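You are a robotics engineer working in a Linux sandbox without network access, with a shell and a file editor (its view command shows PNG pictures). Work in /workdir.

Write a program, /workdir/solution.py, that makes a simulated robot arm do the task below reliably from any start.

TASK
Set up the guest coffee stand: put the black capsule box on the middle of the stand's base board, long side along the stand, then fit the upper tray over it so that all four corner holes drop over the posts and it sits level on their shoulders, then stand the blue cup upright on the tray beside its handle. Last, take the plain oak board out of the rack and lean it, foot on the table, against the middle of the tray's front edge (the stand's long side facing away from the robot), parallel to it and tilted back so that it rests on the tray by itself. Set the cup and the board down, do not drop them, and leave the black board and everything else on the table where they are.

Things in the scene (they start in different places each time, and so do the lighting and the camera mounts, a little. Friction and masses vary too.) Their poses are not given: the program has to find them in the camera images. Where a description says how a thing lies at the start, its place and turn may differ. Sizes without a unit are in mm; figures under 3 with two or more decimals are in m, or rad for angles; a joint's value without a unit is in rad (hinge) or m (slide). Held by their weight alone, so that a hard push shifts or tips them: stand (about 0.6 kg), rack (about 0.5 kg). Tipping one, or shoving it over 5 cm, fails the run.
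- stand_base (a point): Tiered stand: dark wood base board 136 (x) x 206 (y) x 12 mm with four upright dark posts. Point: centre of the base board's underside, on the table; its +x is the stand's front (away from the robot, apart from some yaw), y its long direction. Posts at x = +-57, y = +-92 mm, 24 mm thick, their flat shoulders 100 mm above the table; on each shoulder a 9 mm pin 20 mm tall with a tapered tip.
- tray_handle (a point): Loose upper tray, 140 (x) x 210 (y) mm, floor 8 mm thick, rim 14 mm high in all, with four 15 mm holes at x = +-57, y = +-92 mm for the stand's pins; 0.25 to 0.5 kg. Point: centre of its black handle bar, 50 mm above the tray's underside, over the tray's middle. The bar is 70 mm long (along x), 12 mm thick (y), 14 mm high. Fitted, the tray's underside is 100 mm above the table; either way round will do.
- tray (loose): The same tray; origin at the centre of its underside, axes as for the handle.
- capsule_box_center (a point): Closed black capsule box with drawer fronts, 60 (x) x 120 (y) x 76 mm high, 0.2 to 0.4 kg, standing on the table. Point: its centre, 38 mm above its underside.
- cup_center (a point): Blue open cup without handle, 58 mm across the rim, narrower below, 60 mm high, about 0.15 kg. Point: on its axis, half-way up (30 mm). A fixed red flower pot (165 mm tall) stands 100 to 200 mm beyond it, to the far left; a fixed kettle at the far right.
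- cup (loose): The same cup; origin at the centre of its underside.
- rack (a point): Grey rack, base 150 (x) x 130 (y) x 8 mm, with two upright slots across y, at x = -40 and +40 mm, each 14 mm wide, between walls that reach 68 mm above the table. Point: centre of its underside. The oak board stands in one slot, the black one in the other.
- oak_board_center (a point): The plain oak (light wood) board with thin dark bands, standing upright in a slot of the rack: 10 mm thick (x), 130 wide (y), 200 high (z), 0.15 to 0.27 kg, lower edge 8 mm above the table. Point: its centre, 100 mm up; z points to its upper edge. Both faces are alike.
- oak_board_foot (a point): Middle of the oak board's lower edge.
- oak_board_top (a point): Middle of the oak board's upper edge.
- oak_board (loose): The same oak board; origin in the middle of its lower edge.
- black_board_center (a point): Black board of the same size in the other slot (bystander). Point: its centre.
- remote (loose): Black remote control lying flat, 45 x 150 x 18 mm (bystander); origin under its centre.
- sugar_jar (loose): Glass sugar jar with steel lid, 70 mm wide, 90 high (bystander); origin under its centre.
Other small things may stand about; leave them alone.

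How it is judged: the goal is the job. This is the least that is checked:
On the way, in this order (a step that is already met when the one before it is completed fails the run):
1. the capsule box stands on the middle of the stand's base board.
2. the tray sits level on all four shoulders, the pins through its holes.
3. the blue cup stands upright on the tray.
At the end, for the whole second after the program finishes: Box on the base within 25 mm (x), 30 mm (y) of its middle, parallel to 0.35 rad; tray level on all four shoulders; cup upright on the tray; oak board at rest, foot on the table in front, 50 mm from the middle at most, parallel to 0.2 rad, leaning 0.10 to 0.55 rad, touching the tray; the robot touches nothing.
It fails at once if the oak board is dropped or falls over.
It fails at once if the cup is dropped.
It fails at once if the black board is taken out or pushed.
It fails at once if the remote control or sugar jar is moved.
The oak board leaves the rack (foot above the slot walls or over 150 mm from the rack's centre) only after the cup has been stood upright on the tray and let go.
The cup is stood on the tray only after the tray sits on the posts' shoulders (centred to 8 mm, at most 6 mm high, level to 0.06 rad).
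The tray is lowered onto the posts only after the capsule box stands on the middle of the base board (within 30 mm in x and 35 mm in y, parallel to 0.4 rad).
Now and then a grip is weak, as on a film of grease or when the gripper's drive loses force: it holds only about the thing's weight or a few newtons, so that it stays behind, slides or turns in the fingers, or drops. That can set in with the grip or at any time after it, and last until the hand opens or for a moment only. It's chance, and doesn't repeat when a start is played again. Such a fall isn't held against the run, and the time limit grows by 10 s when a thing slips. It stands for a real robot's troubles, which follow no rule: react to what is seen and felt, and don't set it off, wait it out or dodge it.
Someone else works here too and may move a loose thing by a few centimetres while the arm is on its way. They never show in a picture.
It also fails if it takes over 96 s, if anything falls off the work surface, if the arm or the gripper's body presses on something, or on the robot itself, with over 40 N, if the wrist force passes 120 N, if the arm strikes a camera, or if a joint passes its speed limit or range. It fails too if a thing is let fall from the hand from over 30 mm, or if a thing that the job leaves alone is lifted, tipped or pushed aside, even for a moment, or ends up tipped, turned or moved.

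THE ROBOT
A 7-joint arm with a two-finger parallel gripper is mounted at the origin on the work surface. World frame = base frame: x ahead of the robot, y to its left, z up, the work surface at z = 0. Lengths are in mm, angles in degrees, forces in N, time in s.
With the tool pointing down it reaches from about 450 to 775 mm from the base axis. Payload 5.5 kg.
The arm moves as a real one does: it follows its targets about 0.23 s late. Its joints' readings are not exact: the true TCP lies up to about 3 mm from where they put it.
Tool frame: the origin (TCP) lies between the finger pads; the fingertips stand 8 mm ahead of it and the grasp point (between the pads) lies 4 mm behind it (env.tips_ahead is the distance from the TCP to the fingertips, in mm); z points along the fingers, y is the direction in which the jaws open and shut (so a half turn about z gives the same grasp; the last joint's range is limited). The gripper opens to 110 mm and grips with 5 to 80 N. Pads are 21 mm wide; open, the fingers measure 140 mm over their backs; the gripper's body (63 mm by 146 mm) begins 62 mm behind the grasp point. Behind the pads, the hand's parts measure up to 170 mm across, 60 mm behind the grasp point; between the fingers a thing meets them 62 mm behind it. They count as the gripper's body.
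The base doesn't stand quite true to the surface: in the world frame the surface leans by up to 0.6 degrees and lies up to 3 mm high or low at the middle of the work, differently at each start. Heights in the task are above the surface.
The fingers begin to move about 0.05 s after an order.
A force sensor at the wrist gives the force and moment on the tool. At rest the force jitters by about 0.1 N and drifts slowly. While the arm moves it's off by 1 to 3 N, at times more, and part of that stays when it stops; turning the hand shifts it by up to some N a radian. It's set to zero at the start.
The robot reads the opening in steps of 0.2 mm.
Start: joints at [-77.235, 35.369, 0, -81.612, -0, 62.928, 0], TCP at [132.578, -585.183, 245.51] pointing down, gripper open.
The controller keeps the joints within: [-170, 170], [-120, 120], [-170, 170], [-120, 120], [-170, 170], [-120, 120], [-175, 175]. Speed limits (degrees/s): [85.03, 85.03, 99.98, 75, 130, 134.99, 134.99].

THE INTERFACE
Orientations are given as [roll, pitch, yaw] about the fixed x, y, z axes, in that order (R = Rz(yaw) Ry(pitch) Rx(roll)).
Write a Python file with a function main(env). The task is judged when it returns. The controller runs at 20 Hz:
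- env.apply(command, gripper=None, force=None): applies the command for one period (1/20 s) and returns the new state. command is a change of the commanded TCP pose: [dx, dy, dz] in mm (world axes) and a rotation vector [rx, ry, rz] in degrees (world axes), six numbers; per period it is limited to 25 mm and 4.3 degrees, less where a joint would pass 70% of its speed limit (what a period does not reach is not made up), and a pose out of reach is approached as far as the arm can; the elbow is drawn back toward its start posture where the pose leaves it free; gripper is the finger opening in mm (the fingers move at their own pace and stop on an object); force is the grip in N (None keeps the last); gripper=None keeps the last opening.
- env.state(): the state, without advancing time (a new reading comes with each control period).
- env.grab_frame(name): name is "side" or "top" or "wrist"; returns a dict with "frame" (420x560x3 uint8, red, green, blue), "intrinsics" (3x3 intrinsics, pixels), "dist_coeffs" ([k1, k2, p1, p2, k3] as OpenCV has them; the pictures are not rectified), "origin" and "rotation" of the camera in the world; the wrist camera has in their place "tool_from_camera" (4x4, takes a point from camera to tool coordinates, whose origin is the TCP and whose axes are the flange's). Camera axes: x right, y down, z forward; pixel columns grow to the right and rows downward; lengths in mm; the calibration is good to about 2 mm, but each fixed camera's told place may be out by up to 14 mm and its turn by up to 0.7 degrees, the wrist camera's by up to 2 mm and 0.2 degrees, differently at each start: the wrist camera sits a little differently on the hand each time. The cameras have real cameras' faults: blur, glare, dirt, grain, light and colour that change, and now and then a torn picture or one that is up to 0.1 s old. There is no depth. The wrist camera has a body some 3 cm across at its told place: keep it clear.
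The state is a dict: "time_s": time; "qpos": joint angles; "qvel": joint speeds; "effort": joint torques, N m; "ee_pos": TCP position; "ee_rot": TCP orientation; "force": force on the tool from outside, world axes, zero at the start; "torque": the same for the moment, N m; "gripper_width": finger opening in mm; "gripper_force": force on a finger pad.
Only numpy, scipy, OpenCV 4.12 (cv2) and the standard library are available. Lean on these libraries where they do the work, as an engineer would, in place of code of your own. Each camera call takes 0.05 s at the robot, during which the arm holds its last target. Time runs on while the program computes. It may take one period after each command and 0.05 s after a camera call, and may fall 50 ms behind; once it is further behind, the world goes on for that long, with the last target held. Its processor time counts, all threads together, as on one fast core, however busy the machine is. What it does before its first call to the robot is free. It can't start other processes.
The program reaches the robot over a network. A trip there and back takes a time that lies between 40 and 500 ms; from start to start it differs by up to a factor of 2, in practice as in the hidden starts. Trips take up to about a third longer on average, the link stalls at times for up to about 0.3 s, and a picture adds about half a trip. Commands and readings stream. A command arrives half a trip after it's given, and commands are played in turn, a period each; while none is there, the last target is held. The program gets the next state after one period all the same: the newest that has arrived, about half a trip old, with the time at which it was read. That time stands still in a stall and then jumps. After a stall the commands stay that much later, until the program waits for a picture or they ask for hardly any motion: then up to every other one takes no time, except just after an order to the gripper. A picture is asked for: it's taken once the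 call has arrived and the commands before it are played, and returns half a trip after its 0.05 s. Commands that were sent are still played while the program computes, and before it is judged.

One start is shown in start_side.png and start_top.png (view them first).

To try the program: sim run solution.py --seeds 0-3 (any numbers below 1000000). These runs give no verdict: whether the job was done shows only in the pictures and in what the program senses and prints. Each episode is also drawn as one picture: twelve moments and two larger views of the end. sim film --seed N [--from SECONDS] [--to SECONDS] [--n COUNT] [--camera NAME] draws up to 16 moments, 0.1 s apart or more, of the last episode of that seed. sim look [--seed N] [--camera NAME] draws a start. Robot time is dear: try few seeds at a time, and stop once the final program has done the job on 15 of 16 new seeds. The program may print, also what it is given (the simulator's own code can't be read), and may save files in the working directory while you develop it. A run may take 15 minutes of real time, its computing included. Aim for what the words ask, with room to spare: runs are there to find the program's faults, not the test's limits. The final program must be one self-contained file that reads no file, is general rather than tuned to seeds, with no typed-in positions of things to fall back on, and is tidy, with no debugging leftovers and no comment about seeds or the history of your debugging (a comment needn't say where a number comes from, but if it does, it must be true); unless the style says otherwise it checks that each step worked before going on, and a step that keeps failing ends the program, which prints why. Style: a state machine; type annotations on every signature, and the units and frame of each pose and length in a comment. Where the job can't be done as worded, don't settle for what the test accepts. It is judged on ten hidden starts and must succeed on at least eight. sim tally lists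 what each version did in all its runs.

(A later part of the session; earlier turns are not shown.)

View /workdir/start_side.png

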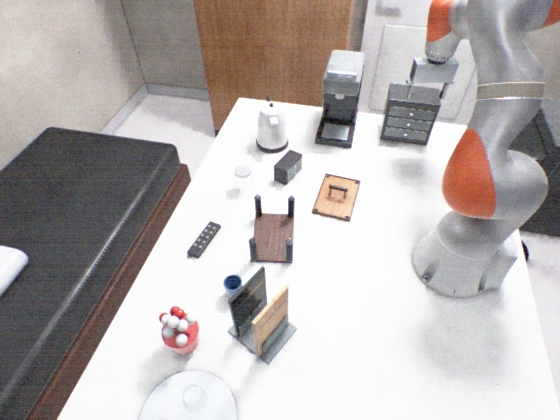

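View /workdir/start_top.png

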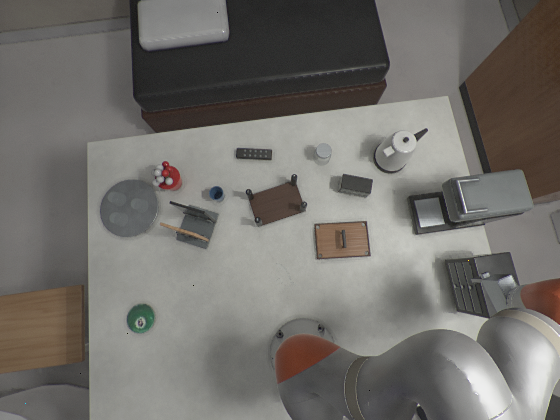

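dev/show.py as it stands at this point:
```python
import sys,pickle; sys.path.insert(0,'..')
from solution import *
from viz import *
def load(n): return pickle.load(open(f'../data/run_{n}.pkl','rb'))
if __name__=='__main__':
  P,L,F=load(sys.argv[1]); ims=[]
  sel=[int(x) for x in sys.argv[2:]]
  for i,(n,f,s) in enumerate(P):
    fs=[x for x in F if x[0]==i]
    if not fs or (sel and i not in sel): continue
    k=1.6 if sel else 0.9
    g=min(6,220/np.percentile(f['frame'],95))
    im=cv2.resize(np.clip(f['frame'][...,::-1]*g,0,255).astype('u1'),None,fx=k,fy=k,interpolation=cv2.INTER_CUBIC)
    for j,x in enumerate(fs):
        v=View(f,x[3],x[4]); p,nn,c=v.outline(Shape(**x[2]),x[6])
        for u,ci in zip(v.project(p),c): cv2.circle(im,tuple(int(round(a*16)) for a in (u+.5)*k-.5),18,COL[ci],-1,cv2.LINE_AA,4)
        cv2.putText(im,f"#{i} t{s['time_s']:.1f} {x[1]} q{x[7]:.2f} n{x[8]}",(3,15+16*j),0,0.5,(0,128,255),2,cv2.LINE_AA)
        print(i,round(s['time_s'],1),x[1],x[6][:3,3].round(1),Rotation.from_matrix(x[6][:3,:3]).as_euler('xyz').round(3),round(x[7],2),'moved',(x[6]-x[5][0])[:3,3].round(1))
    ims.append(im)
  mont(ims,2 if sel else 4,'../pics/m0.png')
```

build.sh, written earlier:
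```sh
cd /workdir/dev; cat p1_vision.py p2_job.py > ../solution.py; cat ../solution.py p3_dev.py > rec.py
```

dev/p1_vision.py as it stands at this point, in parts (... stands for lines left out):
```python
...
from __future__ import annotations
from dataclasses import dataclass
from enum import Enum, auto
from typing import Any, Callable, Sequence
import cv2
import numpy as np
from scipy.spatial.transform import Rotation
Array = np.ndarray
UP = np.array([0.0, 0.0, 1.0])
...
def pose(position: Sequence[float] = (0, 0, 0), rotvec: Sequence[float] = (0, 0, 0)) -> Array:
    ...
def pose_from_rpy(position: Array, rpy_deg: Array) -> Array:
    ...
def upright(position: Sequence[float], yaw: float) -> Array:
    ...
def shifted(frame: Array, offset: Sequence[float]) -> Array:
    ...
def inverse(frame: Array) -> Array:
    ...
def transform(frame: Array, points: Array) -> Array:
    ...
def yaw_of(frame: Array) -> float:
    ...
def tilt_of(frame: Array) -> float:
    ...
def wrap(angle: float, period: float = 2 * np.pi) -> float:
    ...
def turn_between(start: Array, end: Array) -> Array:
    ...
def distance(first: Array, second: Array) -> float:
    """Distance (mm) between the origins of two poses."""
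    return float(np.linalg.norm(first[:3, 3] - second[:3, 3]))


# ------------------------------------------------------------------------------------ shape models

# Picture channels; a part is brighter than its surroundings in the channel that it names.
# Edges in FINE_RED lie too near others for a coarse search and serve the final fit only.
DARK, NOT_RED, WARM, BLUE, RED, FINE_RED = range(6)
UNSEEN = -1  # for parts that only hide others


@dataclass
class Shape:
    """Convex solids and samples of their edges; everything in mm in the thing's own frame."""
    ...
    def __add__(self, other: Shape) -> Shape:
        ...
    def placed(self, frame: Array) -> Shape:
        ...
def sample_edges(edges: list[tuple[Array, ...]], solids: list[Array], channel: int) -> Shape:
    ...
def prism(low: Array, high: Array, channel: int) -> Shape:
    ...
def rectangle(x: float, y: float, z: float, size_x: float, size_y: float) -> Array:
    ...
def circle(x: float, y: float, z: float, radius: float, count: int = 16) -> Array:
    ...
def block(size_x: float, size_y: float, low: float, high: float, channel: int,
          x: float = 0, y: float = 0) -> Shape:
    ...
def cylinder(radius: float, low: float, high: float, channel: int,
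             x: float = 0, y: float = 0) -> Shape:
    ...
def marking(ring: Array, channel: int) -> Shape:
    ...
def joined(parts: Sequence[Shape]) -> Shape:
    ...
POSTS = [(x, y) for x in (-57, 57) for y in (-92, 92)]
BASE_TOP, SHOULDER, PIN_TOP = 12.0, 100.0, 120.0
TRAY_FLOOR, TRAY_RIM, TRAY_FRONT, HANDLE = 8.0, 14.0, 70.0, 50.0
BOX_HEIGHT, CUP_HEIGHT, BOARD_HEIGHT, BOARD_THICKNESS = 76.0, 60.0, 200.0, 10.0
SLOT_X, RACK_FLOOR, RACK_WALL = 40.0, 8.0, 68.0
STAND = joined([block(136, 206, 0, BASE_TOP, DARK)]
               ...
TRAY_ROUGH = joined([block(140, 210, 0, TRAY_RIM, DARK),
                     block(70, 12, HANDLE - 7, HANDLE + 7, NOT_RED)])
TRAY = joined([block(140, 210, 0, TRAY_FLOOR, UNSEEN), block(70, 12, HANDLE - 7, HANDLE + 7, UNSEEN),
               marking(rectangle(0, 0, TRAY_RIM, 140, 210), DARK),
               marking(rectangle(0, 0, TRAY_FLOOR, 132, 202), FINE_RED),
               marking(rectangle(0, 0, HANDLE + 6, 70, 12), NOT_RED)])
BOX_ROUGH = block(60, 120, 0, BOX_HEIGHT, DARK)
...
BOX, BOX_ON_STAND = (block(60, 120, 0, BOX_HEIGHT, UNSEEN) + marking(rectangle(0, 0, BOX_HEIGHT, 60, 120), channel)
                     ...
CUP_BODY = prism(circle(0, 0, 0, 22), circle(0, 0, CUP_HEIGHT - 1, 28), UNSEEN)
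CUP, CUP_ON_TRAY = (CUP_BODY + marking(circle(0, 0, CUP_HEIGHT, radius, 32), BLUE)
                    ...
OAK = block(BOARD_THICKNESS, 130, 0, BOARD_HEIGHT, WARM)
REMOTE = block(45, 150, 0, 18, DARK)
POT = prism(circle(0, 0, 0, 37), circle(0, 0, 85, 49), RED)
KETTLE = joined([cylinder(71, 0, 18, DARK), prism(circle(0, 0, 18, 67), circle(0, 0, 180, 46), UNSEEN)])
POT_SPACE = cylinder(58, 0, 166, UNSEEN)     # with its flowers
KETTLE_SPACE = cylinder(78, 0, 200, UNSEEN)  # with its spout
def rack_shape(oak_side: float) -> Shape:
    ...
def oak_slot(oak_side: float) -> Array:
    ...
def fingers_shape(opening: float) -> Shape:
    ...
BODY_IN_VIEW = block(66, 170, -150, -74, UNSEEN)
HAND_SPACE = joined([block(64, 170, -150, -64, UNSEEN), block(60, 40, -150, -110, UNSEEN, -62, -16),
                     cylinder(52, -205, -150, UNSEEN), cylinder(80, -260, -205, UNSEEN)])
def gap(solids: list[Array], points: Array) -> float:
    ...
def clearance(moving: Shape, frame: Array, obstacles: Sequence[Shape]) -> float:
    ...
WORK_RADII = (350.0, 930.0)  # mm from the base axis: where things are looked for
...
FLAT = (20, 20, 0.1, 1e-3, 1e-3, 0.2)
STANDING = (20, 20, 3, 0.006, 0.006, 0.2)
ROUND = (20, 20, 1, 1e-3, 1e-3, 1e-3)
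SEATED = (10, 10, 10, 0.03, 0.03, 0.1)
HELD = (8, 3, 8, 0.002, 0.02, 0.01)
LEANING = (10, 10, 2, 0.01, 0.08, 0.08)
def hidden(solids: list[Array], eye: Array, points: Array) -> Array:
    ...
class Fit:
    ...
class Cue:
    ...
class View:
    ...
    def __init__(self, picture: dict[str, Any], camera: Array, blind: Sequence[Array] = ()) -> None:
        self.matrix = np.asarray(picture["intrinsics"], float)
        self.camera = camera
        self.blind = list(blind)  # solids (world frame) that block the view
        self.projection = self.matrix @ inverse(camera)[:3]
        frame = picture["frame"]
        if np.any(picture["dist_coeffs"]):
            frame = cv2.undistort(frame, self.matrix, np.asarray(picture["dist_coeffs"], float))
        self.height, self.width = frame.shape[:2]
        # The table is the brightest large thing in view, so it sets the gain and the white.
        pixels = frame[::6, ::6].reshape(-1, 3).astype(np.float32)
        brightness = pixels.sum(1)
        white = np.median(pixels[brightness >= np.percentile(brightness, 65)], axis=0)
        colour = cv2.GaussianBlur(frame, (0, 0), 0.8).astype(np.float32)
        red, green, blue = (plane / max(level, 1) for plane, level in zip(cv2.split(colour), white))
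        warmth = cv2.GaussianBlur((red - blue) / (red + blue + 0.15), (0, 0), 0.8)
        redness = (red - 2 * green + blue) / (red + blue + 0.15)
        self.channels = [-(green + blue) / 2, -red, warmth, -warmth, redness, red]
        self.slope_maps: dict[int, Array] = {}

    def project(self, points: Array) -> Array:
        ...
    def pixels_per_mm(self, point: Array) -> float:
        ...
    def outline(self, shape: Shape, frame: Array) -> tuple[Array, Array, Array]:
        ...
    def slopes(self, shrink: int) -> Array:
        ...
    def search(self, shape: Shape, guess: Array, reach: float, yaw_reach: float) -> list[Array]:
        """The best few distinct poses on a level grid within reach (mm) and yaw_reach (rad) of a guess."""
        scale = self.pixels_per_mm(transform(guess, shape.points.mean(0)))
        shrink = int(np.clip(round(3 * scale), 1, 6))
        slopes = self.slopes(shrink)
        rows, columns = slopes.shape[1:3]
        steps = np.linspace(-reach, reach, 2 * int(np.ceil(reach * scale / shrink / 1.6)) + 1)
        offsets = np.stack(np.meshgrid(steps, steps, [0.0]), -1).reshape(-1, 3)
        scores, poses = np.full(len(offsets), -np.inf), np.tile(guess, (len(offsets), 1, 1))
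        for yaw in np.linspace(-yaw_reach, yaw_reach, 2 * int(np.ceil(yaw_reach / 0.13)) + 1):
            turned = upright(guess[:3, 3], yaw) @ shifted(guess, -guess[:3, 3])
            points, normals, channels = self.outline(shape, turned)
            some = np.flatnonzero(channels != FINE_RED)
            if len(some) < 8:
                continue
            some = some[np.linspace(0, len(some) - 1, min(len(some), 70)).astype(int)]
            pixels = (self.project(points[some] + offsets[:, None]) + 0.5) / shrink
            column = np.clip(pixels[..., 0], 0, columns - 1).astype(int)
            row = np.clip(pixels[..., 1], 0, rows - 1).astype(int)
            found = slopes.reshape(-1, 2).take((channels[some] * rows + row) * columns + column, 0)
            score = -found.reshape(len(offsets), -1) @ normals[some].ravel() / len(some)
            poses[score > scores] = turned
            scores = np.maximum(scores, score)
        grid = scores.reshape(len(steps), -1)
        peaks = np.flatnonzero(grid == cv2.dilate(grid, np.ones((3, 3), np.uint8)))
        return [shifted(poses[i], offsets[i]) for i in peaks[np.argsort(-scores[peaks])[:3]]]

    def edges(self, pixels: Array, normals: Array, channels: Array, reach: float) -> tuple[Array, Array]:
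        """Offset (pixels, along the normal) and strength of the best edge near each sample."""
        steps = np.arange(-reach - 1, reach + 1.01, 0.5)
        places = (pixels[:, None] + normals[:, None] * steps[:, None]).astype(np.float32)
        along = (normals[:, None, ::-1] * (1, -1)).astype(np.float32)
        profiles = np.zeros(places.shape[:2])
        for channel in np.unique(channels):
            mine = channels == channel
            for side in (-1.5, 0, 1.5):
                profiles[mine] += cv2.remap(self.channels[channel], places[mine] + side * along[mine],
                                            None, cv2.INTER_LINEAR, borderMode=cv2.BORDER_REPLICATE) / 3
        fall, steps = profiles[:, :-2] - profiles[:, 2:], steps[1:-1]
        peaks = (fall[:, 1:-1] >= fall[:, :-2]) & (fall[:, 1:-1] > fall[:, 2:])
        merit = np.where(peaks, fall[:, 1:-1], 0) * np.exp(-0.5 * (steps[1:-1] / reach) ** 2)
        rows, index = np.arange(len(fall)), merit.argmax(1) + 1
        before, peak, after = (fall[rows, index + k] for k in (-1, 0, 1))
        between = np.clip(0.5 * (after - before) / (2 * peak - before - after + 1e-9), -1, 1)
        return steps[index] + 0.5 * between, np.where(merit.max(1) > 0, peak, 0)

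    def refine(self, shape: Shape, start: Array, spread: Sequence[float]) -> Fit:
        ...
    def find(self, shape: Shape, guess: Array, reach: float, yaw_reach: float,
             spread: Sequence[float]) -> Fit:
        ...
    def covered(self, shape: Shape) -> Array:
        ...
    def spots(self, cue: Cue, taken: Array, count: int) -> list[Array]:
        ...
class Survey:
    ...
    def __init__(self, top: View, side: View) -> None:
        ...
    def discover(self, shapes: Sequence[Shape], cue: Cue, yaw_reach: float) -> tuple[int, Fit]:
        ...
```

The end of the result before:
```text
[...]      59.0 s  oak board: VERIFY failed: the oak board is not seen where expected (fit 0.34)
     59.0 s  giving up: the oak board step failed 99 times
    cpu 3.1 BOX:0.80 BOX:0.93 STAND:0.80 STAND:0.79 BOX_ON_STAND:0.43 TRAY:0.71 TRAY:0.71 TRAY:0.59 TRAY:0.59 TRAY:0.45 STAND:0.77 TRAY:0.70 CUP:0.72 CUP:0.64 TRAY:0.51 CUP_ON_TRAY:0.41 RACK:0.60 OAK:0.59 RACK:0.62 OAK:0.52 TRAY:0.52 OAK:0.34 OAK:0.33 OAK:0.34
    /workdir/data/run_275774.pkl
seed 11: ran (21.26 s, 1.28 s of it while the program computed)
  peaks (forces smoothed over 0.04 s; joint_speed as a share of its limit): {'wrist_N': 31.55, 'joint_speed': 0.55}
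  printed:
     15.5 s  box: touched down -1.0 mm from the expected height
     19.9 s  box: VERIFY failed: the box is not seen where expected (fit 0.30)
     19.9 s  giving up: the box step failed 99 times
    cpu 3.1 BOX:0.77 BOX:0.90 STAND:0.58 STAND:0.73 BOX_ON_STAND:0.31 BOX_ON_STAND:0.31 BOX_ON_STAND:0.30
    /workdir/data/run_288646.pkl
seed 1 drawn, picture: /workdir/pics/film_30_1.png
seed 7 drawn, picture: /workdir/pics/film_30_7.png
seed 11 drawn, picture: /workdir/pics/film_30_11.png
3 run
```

```bash
cd /workdir/dev; python3 show.py 297405 5 14 15 >/dev/null; mv ../pics/m0.png ../pics/a.png; python3 show.py 275774 5 13 14 15 16 17; mv ../pics/m0.png ../pics/b.png;  python3 show.py 288646 5 6; python3 -c "
import cv2,numpy as np
cv2.imwrite('../pics/a.png',np.vstack([cv2.imread('../pics/a.png'),cv2.imread('../pics/m0.png')]))"; python3 show.py 297405 | tail -4
```

View /workdir/pics/a.png

View /workdir/pics/b.png

View /workdir/pics/film_30_7.png

```text
5 17.9 STAND [660.5 -15.8  -1.6] [ 0.005 -0.001 -0.144] 0.79 moved [ 2.2 -0.  -3.2]
13 39.7 TRAY [658.6 -14.1 101.9] [ 0.     0.    -0.141] 0.51 moved [-2.3 -0.2  0.2]
14 44.1 CUP_ON_TRAY [669.5  44.6 109.8] [-0.     0.     0.906] 0.41 moved [0.7 3.1 0. ]
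15 46.1 RACK [493.5 291.5   0.5] [ 0.01  -0.006  0.056] 0.6 moved [ 1.7  2.9 -1.1]
15 46.1 OAK [453.8 284.    8.5] [ 0.    -0.008  0.052] 0.59 moved [ 0.2 -5.4  0.1]
16 47.2 RACK [493.2 290.9   0.9] [ 0.008 -0.003  0.055] 0.62 moved [-0.3 -0.6  0.4]
16 47.2 OAK [453.9 283.1   8.9] [ 0.    -0.006  0.046] 0.52 moved [ 0.7 -5.6  0. ]
17 53.7 TRAY [659.6 -13.2 101.6] [-0.    0.   -0.14] 0.52 moved [-1.4  0.8 -0.1]
5 19.1 STAND [468.9 131.   -7.9] [-0.001 -0.004 -0.245] 0.73 moved [-0.5  0.2 -4.1]
6 19.3 BOX_ON_STAND [468.9 131.2   7.6] [-0.     0.    -0.222] 0.31 moved [-0.5  0.4 -0.6]
15 47.9 RACK [409.8 455.3   0.9] [-0.002  0.007 -0.014] 0.62 moved [-4.3  2.7  1.2]
15 47.9 OAK [368.4 452.3   8.7] [ 0.     0.009 -0.021] 0.43 moved [-1.4 -3.6 -0.1]
16 49.0 RACK [410.4 455.1   1. ] [-0.002  0.006 -0.017] 0.58 moved [ 0.6 -0.2  0.2]
16 49.0 OAK [370.3 452.3   9. ] [-0.     0.003 -0.031] 0.32 moved [-0.1 -3.5 -0.1]
```

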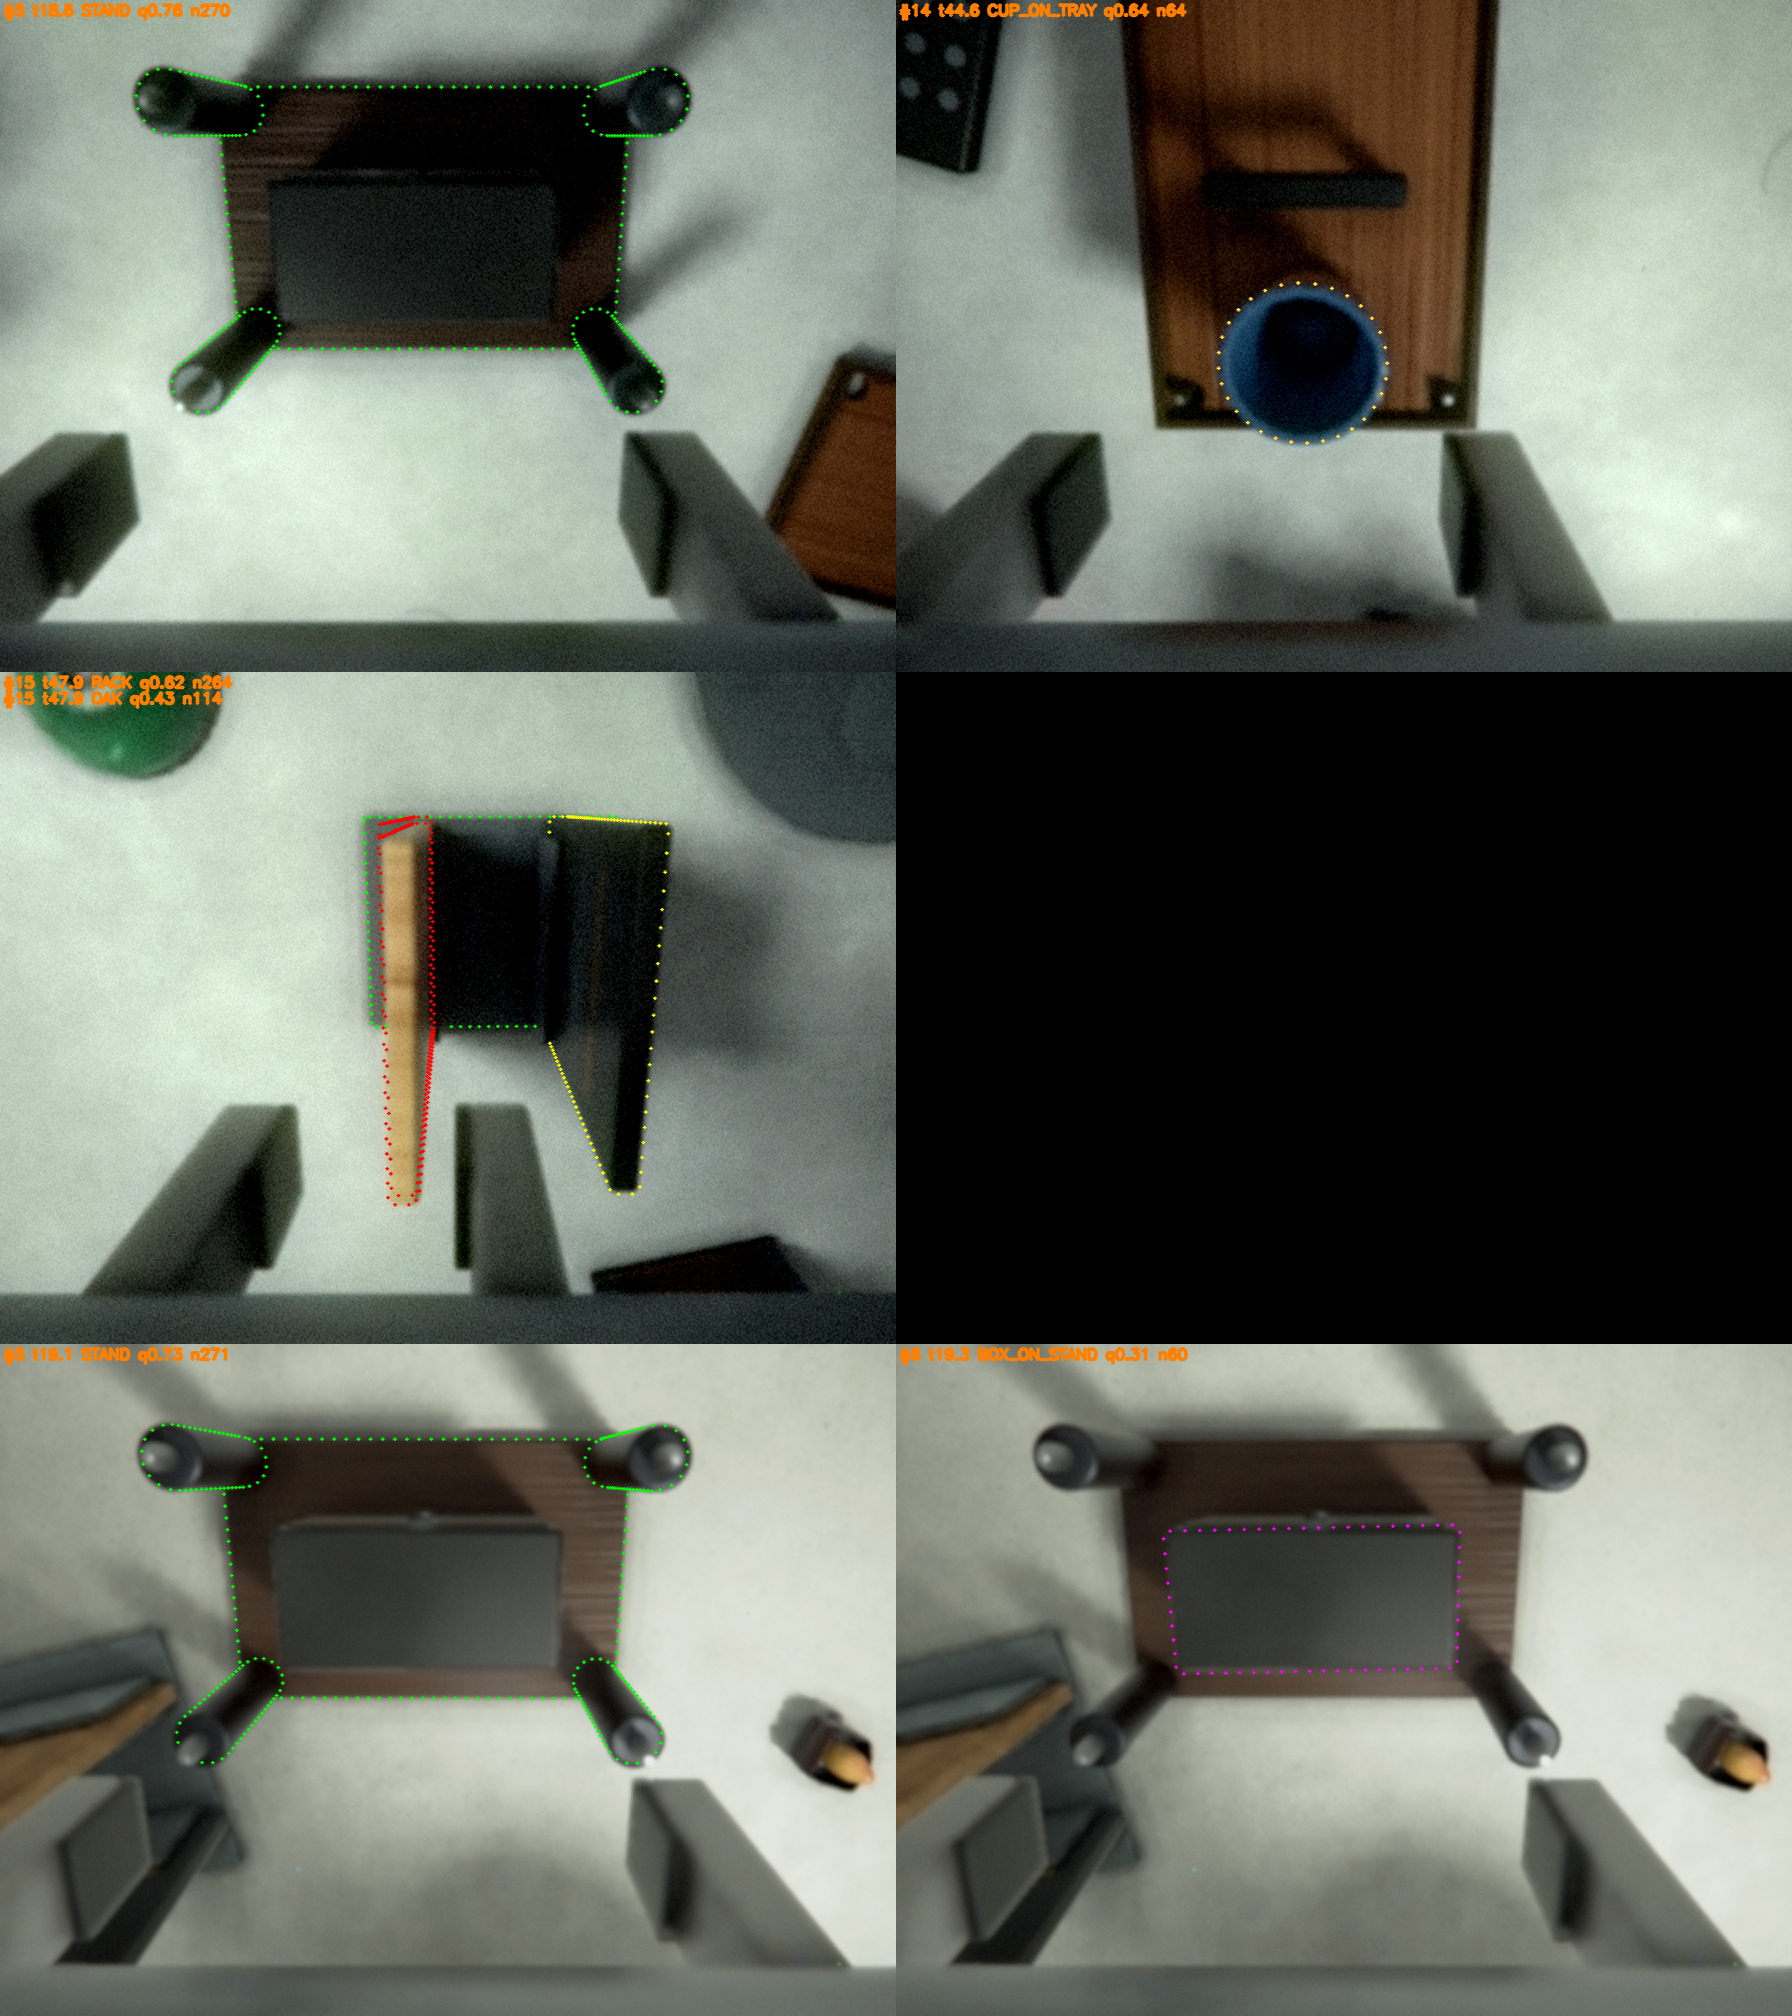

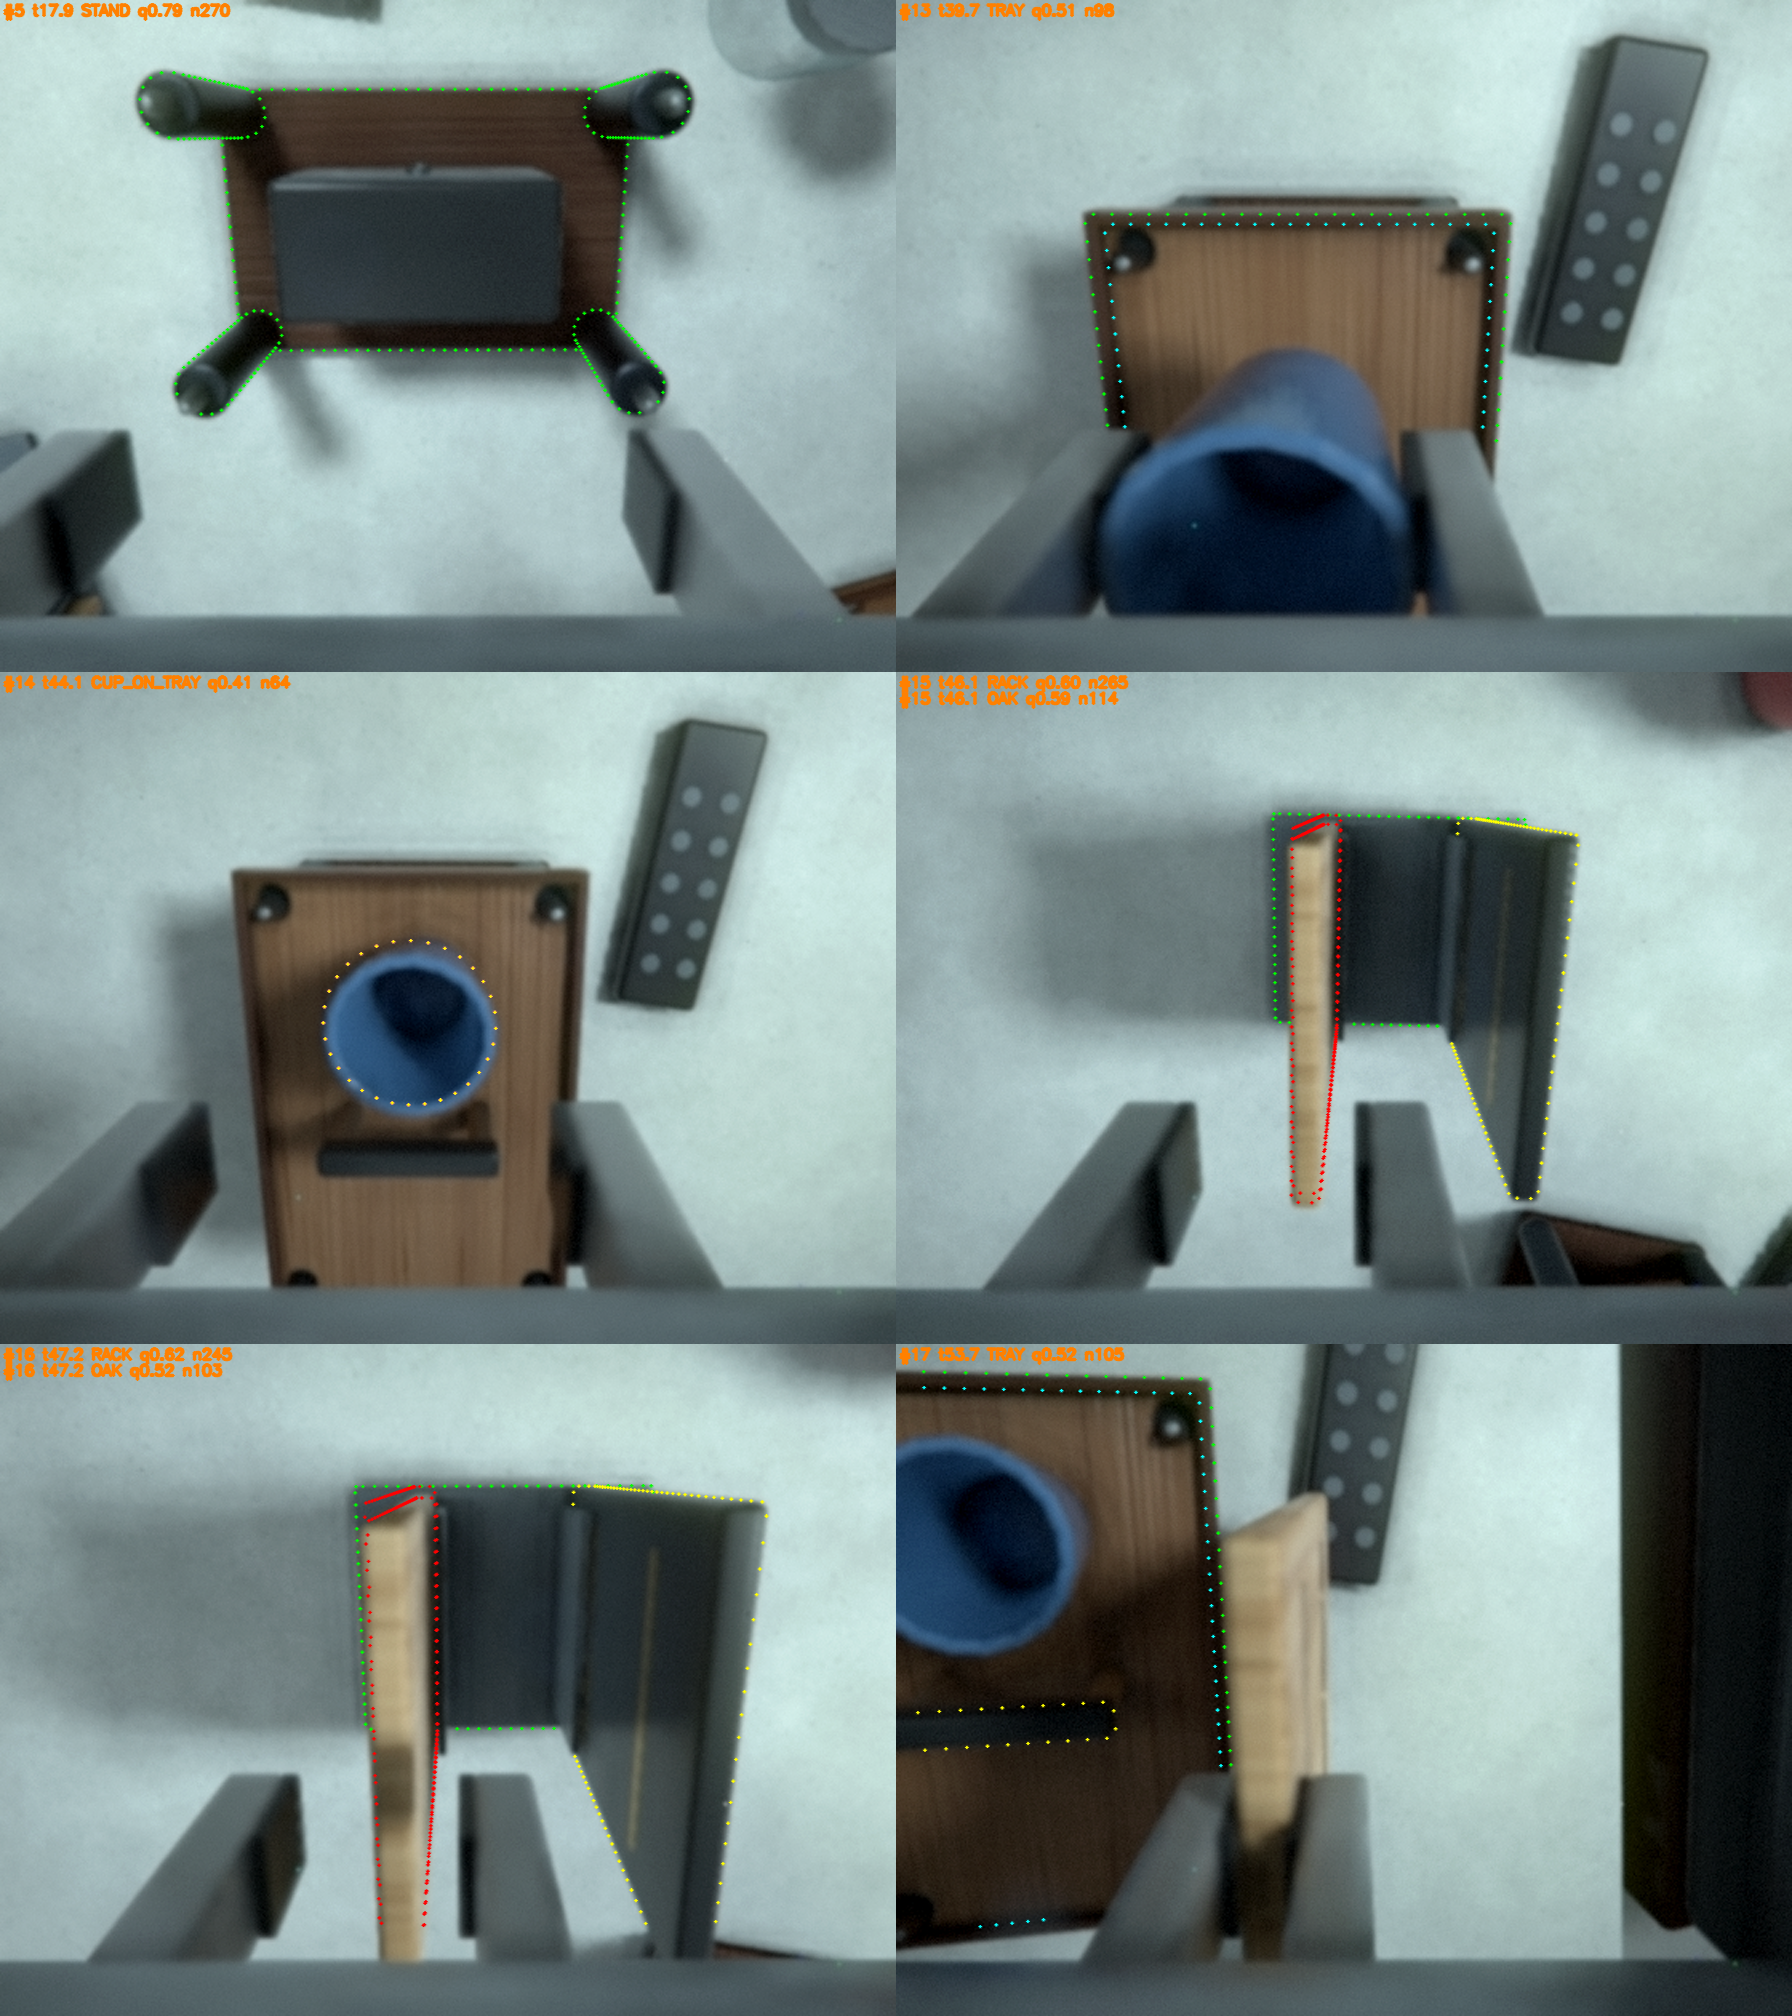

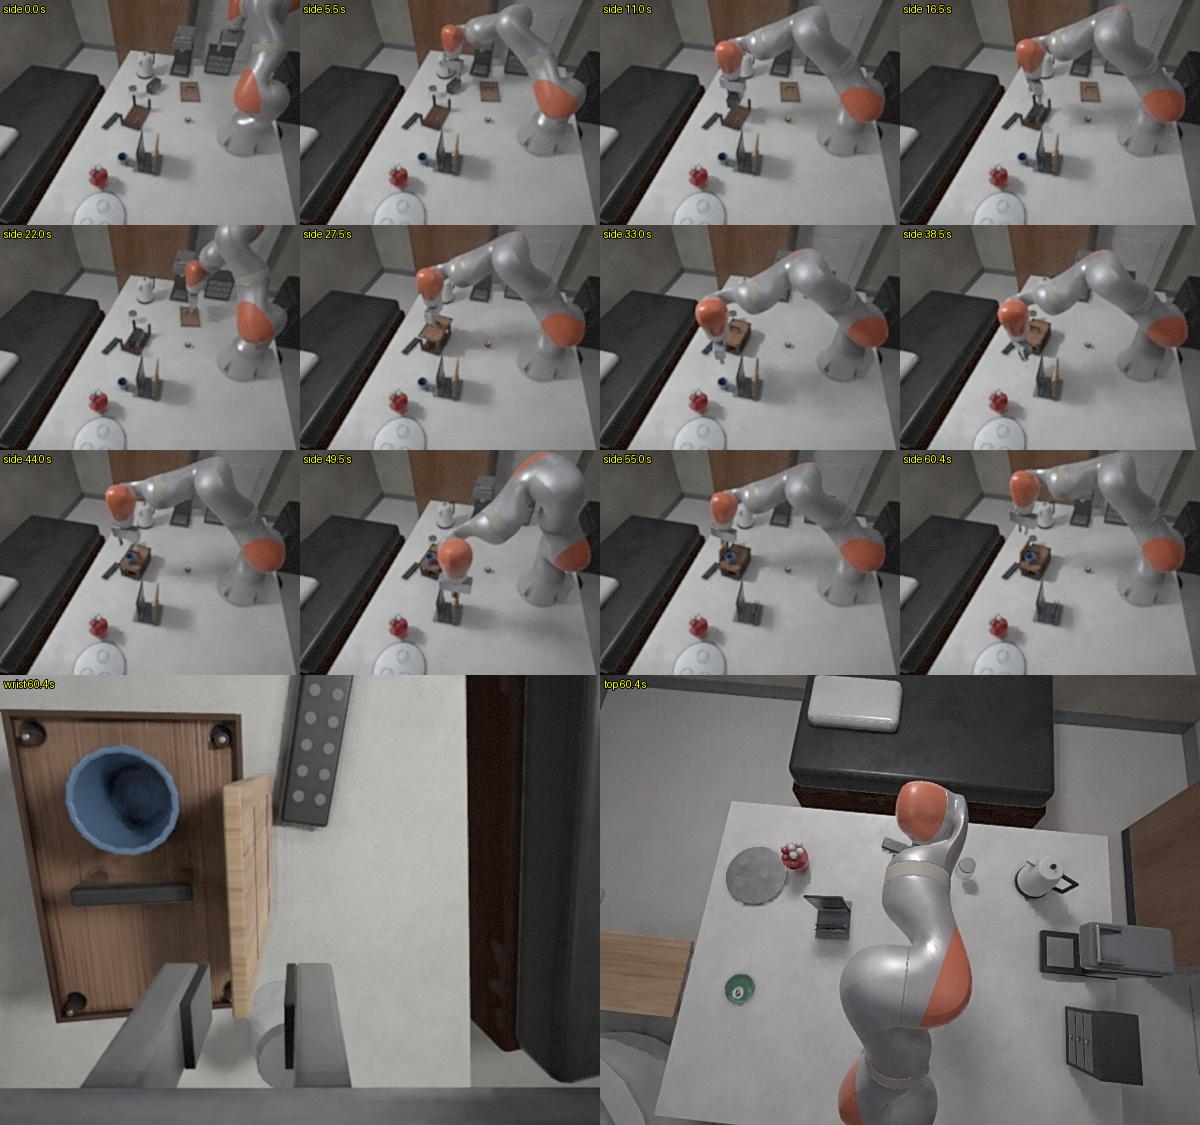

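```bash
cd /workdir/dev; python3 - <<'E'
s=open('p1_vision.py').read()
s=s.replace("""# Edges in FINE_RED lie too near others for a coarse search and serve the final fit only.
DARK, NOT_RED, WARM, BLUE, RED, FINE_RED = range(6)""","""# CONTRAST stands for any change of brightness or hue, either way. Edges in FINE_RED lie too near
# others for a coarse search and serve the final fit only.
DARK, NOT_RED, WARM, BLUE, RED, ORANGE, CONTRAST, FINE_RED = range(8)""")
s=s.replace("        self.channels = [-(green + blue) / 2, -red, warmth, -warmth, redness, red]","""        lightness = 0.5 * cv2.log(cv2.GaussianBlur(red + green + blue, (0, 0), 0.8) + 0.3)
        self.channels = [-(green + blue) / 2, -red, warmth, -warmth, redness, red - blue, lightness, red]""")
a=s.index("            found = slopes.reshape"); b=s.index("            poses[score > scores]")
s=s[:a]+'''            cells, table = row * columns + column, slopes.reshape(-1, 2)
            falls = -np.einsum("msd,sd->ms", table.take(channels[some] * rows * columns + cells, 0), normals[some])
            either = channels[some] == CONTRAST
            hue = np.einsum("msd,sd->ms", table.take(WARM * rows * columns + cells[:, either], 0), normals[some][either])
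            falls[:, either] = np.hypot(falls[:, either], hue)
            score = falls.mean(1)
'''+s[b:]
a=s.index("        profiles = np.zeros"); b=s.index("        peaks = (fall")
s=s[:a]+'''
        def falls(channel: int, mine: Array) -> Array:
            profile = sum(cv2.remap(self.channels[channel], places[mine] + side * along[mine], None,
                                    cv2.INTER_LINEAR, borderMode=cv2.BORDER_REPLICATE) for side in (-2, 0, 2))
            return (profile[:, :-2] - profile[:, 2:]) / 3

        steps = steps[1:-1]
        fall = np.zeros((len(pixels), len(steps)))
        for channel in np.unique(channels):
            mine = channels == channel
            fall[mine] = falls(channel, mine)
            if channel == CONTRAST:
                fall[mine] = np.hypot(fall[mine], 1.5 * falls(WARM, mine))
'''+s[b:]
open('p1_vision.py','w').write(s)
E
sh build.sh; sed -i 's/^COL=.*/COL=[(0,255,0),(0,255,255),(0,0,255),(255,0,255),(255,0,0),(0,0,255),(255,255,255),(255,255,0)]/' viz.py
cat > t5.py <<'E'
from show import *
import glob
def top(sx,sy,h,ch): return block(sx,sy,0,h,UNSEEN)+marking(rectangle(0,0,h,sx,sy),ch)
V={'BOX_ON_STAND':[top(60,120,76,c) for c in (BLUE,CONTRAST)],'BOX':[top(60,120,76,c) for c in (NOT_RED,CONTRAST)],'OAK':[top(10,130,200,c) for c in (WARM,ORANGE,CONTRAST)],
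 'CUP_ON_TRAY':[CUP_BODY+marking(circle(0,0,60,r,32),c) for r,c in ((29,BLUE),(29,CONTRAST),(27.5,CONTRAST))],
 'CUP':[CUP_BODY+marking(circle(0,0,60,r,32),c) for r,c in ((26.8,NOT_RED),(26.8,CONTRAST),(27.5,CONTRAST))]}
for nm,shs in V.items():
  print(nm)
  for p in sorted(glob.glob('../data/run_*')):
    P,L,F=pickle.load(open(p,'rb'))
    for x in F:
        if x[1]!=nm or x[9]!='find': continue
        v=View(P[x[0]][1],x[3],x[4]); a=x[5]; o=''
        for sh in shs:
            f=v.find(sh,*a); n=v.find(sh,shifted(a[0],a[0][:3,0]*(60 if nm=='OAK' else 45)*-1),min(a[1],10),*a[2:])
            o+=f" | {transform(inverse(a[0])@f.pose,np.array([0,0,200. if nm=='OAK' else 0])).round(1)} q{f.quality:.2f} null{n.quality:.2f}"
        print(p[-10:-4],x[0],o)
E
python3 t5.py
```

```text
BOX_ON_STAND
275774 6  | [ 6.5  0.1 -0.2] q0.43 null0.11 | [ 1.2 16.3  0.9] q0.67 null0.36
288646 6  | [-0.6  0.2 -0.7] q0.31 null0.07 | [-12.1   0.3  -0.4] q0.54 null0.25
288646 7  | [-0.5  0.4 -0.7] q0.31 null0.07 | [-12.2   0.4  -0.7] q0.53 null0.25
288646 8  | [-0.4  0.3 -0.6] q0.31 null0.07 | [-12.1   0.4  -0.5] q0.53 null0.24
297405 6  | [ 0.5  0.7 -1.4] q0.46 null0.10 | [-0.2  1.6 -2.6] q0.74 null0.31
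298028 6  | [-0.7  7.7  1.2] q0.39 null0.08 | [0.2 7.5 0.6] q0.74 null0.28
298028 7  | [-0.4  7.6  1. ] q0.37 null0.08 | [0.3 7.5 0.2] q0.75 null0.26
298028 8  | [-0.3  7.6  1. ] q0.39 null0.08 | [0.3 7.5 0.4] q0.76 null0.27
BOX
275774 2  | [ 2.7  1.  -0.6] q0.79 null0.20 | [ 2.2  0.6 -6.1] q0.91 null0.31
275774 3  | [-0.1 -0.3 -1.4] q0.93 null0.16 | [-0.3 -0.8 -3.1] q0.92 null0.46
288646 2  | [12.4  9.2 -0.7] q0.75 null0.17 | [12.2  5.6 -2. ] q0.71 null0.35
288646 3  | [-0.1 -0.4 -2.6] q0.90 null0.16 | [-0.1 -0.8 -3.7] q0.86 null0.46
297405 2  | [ 20.2 -18.4  -2.8] q0.91 null0.21 | [ 20.5 -19.5  -7. ] q0.94 null0.42
297405 3  | [ 0.6 -0.6  1.3] q0.92 null0.33 | [ 0.5 -1.4 -1.6] q0.94 null0.58
298028 2  | [29.9  4.7  2.6] q0.86 null0.00 | [29.9  4.4  1.3] q0.85 null0.31
298028 3  | [-0.1  1.3  1.8] q0.89 null0.33 | [-0.3  0.8  0.6] q0.87 null0.47
OAK
275774 15  | [ -2.2  -6.4 200.1] q0.50 null0.00 | [ -1.5  -6.2 200.1] q0.68 null0.00 | [ -2.4  -6.8 200.1] q0.64 null0.00
275774 16  | [ -1.4  -3.2 200. ] q0.43 null0.00 | [ -1.1  -6.  200. ] q0.50 null0.00 | [ -1.5  -6.2 200. ] q0.69 null0.00
275774 18  | [-11.8  -5.2 202.4] q0.31 null0.05 | [ -1.2   0.8 199.9] q0.48 null0.11 | [-11.5  -5.2 202.3] q0.62 null0.25
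275774 19  | [-11.7  -4.8 202.4] q0.29 null0.05 | [ -1.2   1.1 200.1] q0.48 null0.11 | [-11.5  -4.7 202.2] q0.60 null0.32
275774 20  | [-11.8  10.3 201.9] q0.31 null0.10 | [ -1.    1.  200.1] q0.47 null0.11 | [-11.5  -5.3 202.2] q0.60 null0.29
297405 15  | [  2.6  -3.5 200. ] q0.56 null0.00 | [  1.6  -3.5 199.9] q0.84 null0.06 | [  1.6  -3.3 200. ] q0.82 null0.00
297405 16  | [  2.3  -4.  200. ] q0.54 null0.00 | [  1.3  -3.9 200. ] q0.72 null0.04 | [  1.5  -3.6 200. ] q0.84 null0.00
CUP_ON_TRAY
275774 14  | [-0.9  0.1  0.2] q0.68 null0.18 | [-0.7 -0.1  0.2] q0.74 null0.42 | [-4.3 -2.7 -0.1] q0.62 null0.35
297405 14  | [-2.3  0.7 -0.1] q0.80 null0.20 | [-2.5  0.5 -0. ] q0.88 null0.31 | [-1.2  1.9 -0. ] q0.79 null0.29
CUP
275774 11  | [3.7 0.1 0. ] q0.76 null0.22 | [-1.1 -0.6 -0.1] q0.80 null0.23 | [-1.3  0.7 -0.1] q0.79 null0.21
275774 12  | [ 0.2 -0.9  0.1] q0.66 null0.35 | [-5.5 -1.1  0.2] q0.74 null0.43 | [-5.2 -1.3 -0.1] q0.78 null0.46
297405 11  | [-0.8  2.5  0.1] q0.67 null0.29 | [2.1 4.2 0.1] q0.79 null0.41 | [2.4 3.4 0.1] q0.88 null0.44
297405 12  | [ 0.6 -4.   0.4] q0.65 null0.18 | [-3.3 -2.5 -0.3] q0.77 null0.55 | [ 0.2 -3.2 -0.2] q0.83 null0.53
298028 13  | [-0.5 -0.9  0.1] q0.77 null0.08 | [ 1.7 -0.2 -0. ] q0.59 null0.11 | [-1.8  2.7  0. ] q0.76 null0.11
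298028 14  | [2.2 0.3 0.2] q0.75 null0.09 | [ 2.8  1.2 -0.5] q0.71 null0.12 | [ 3.   2.6 -0.4] q0.67 null0.20
298028 16  | [ 1.6 -1.5  0.1] q0.56 null0.30 | [ 1.9 -1.   0.1] q0.71 null0.37 | [ 2.5 -1.1 -0. ] q0.70 null0.37
298028 17  | [ 1.6 -1.6  0.1] q0.58 null0.32 | [ 2.1 -1.9 -0. ] q0.75 null0.40 | [ 2.5 -0.9 -0. ] q0.73 null0.42
298028 18  | [ 1.9 -2.1  0. ] q0.57 null0.32 | [ 2.  -1.9 -0. ] q0.73 null0.40 | [ 2.6 -0.9 -0. ] q0.66 null0.38
```

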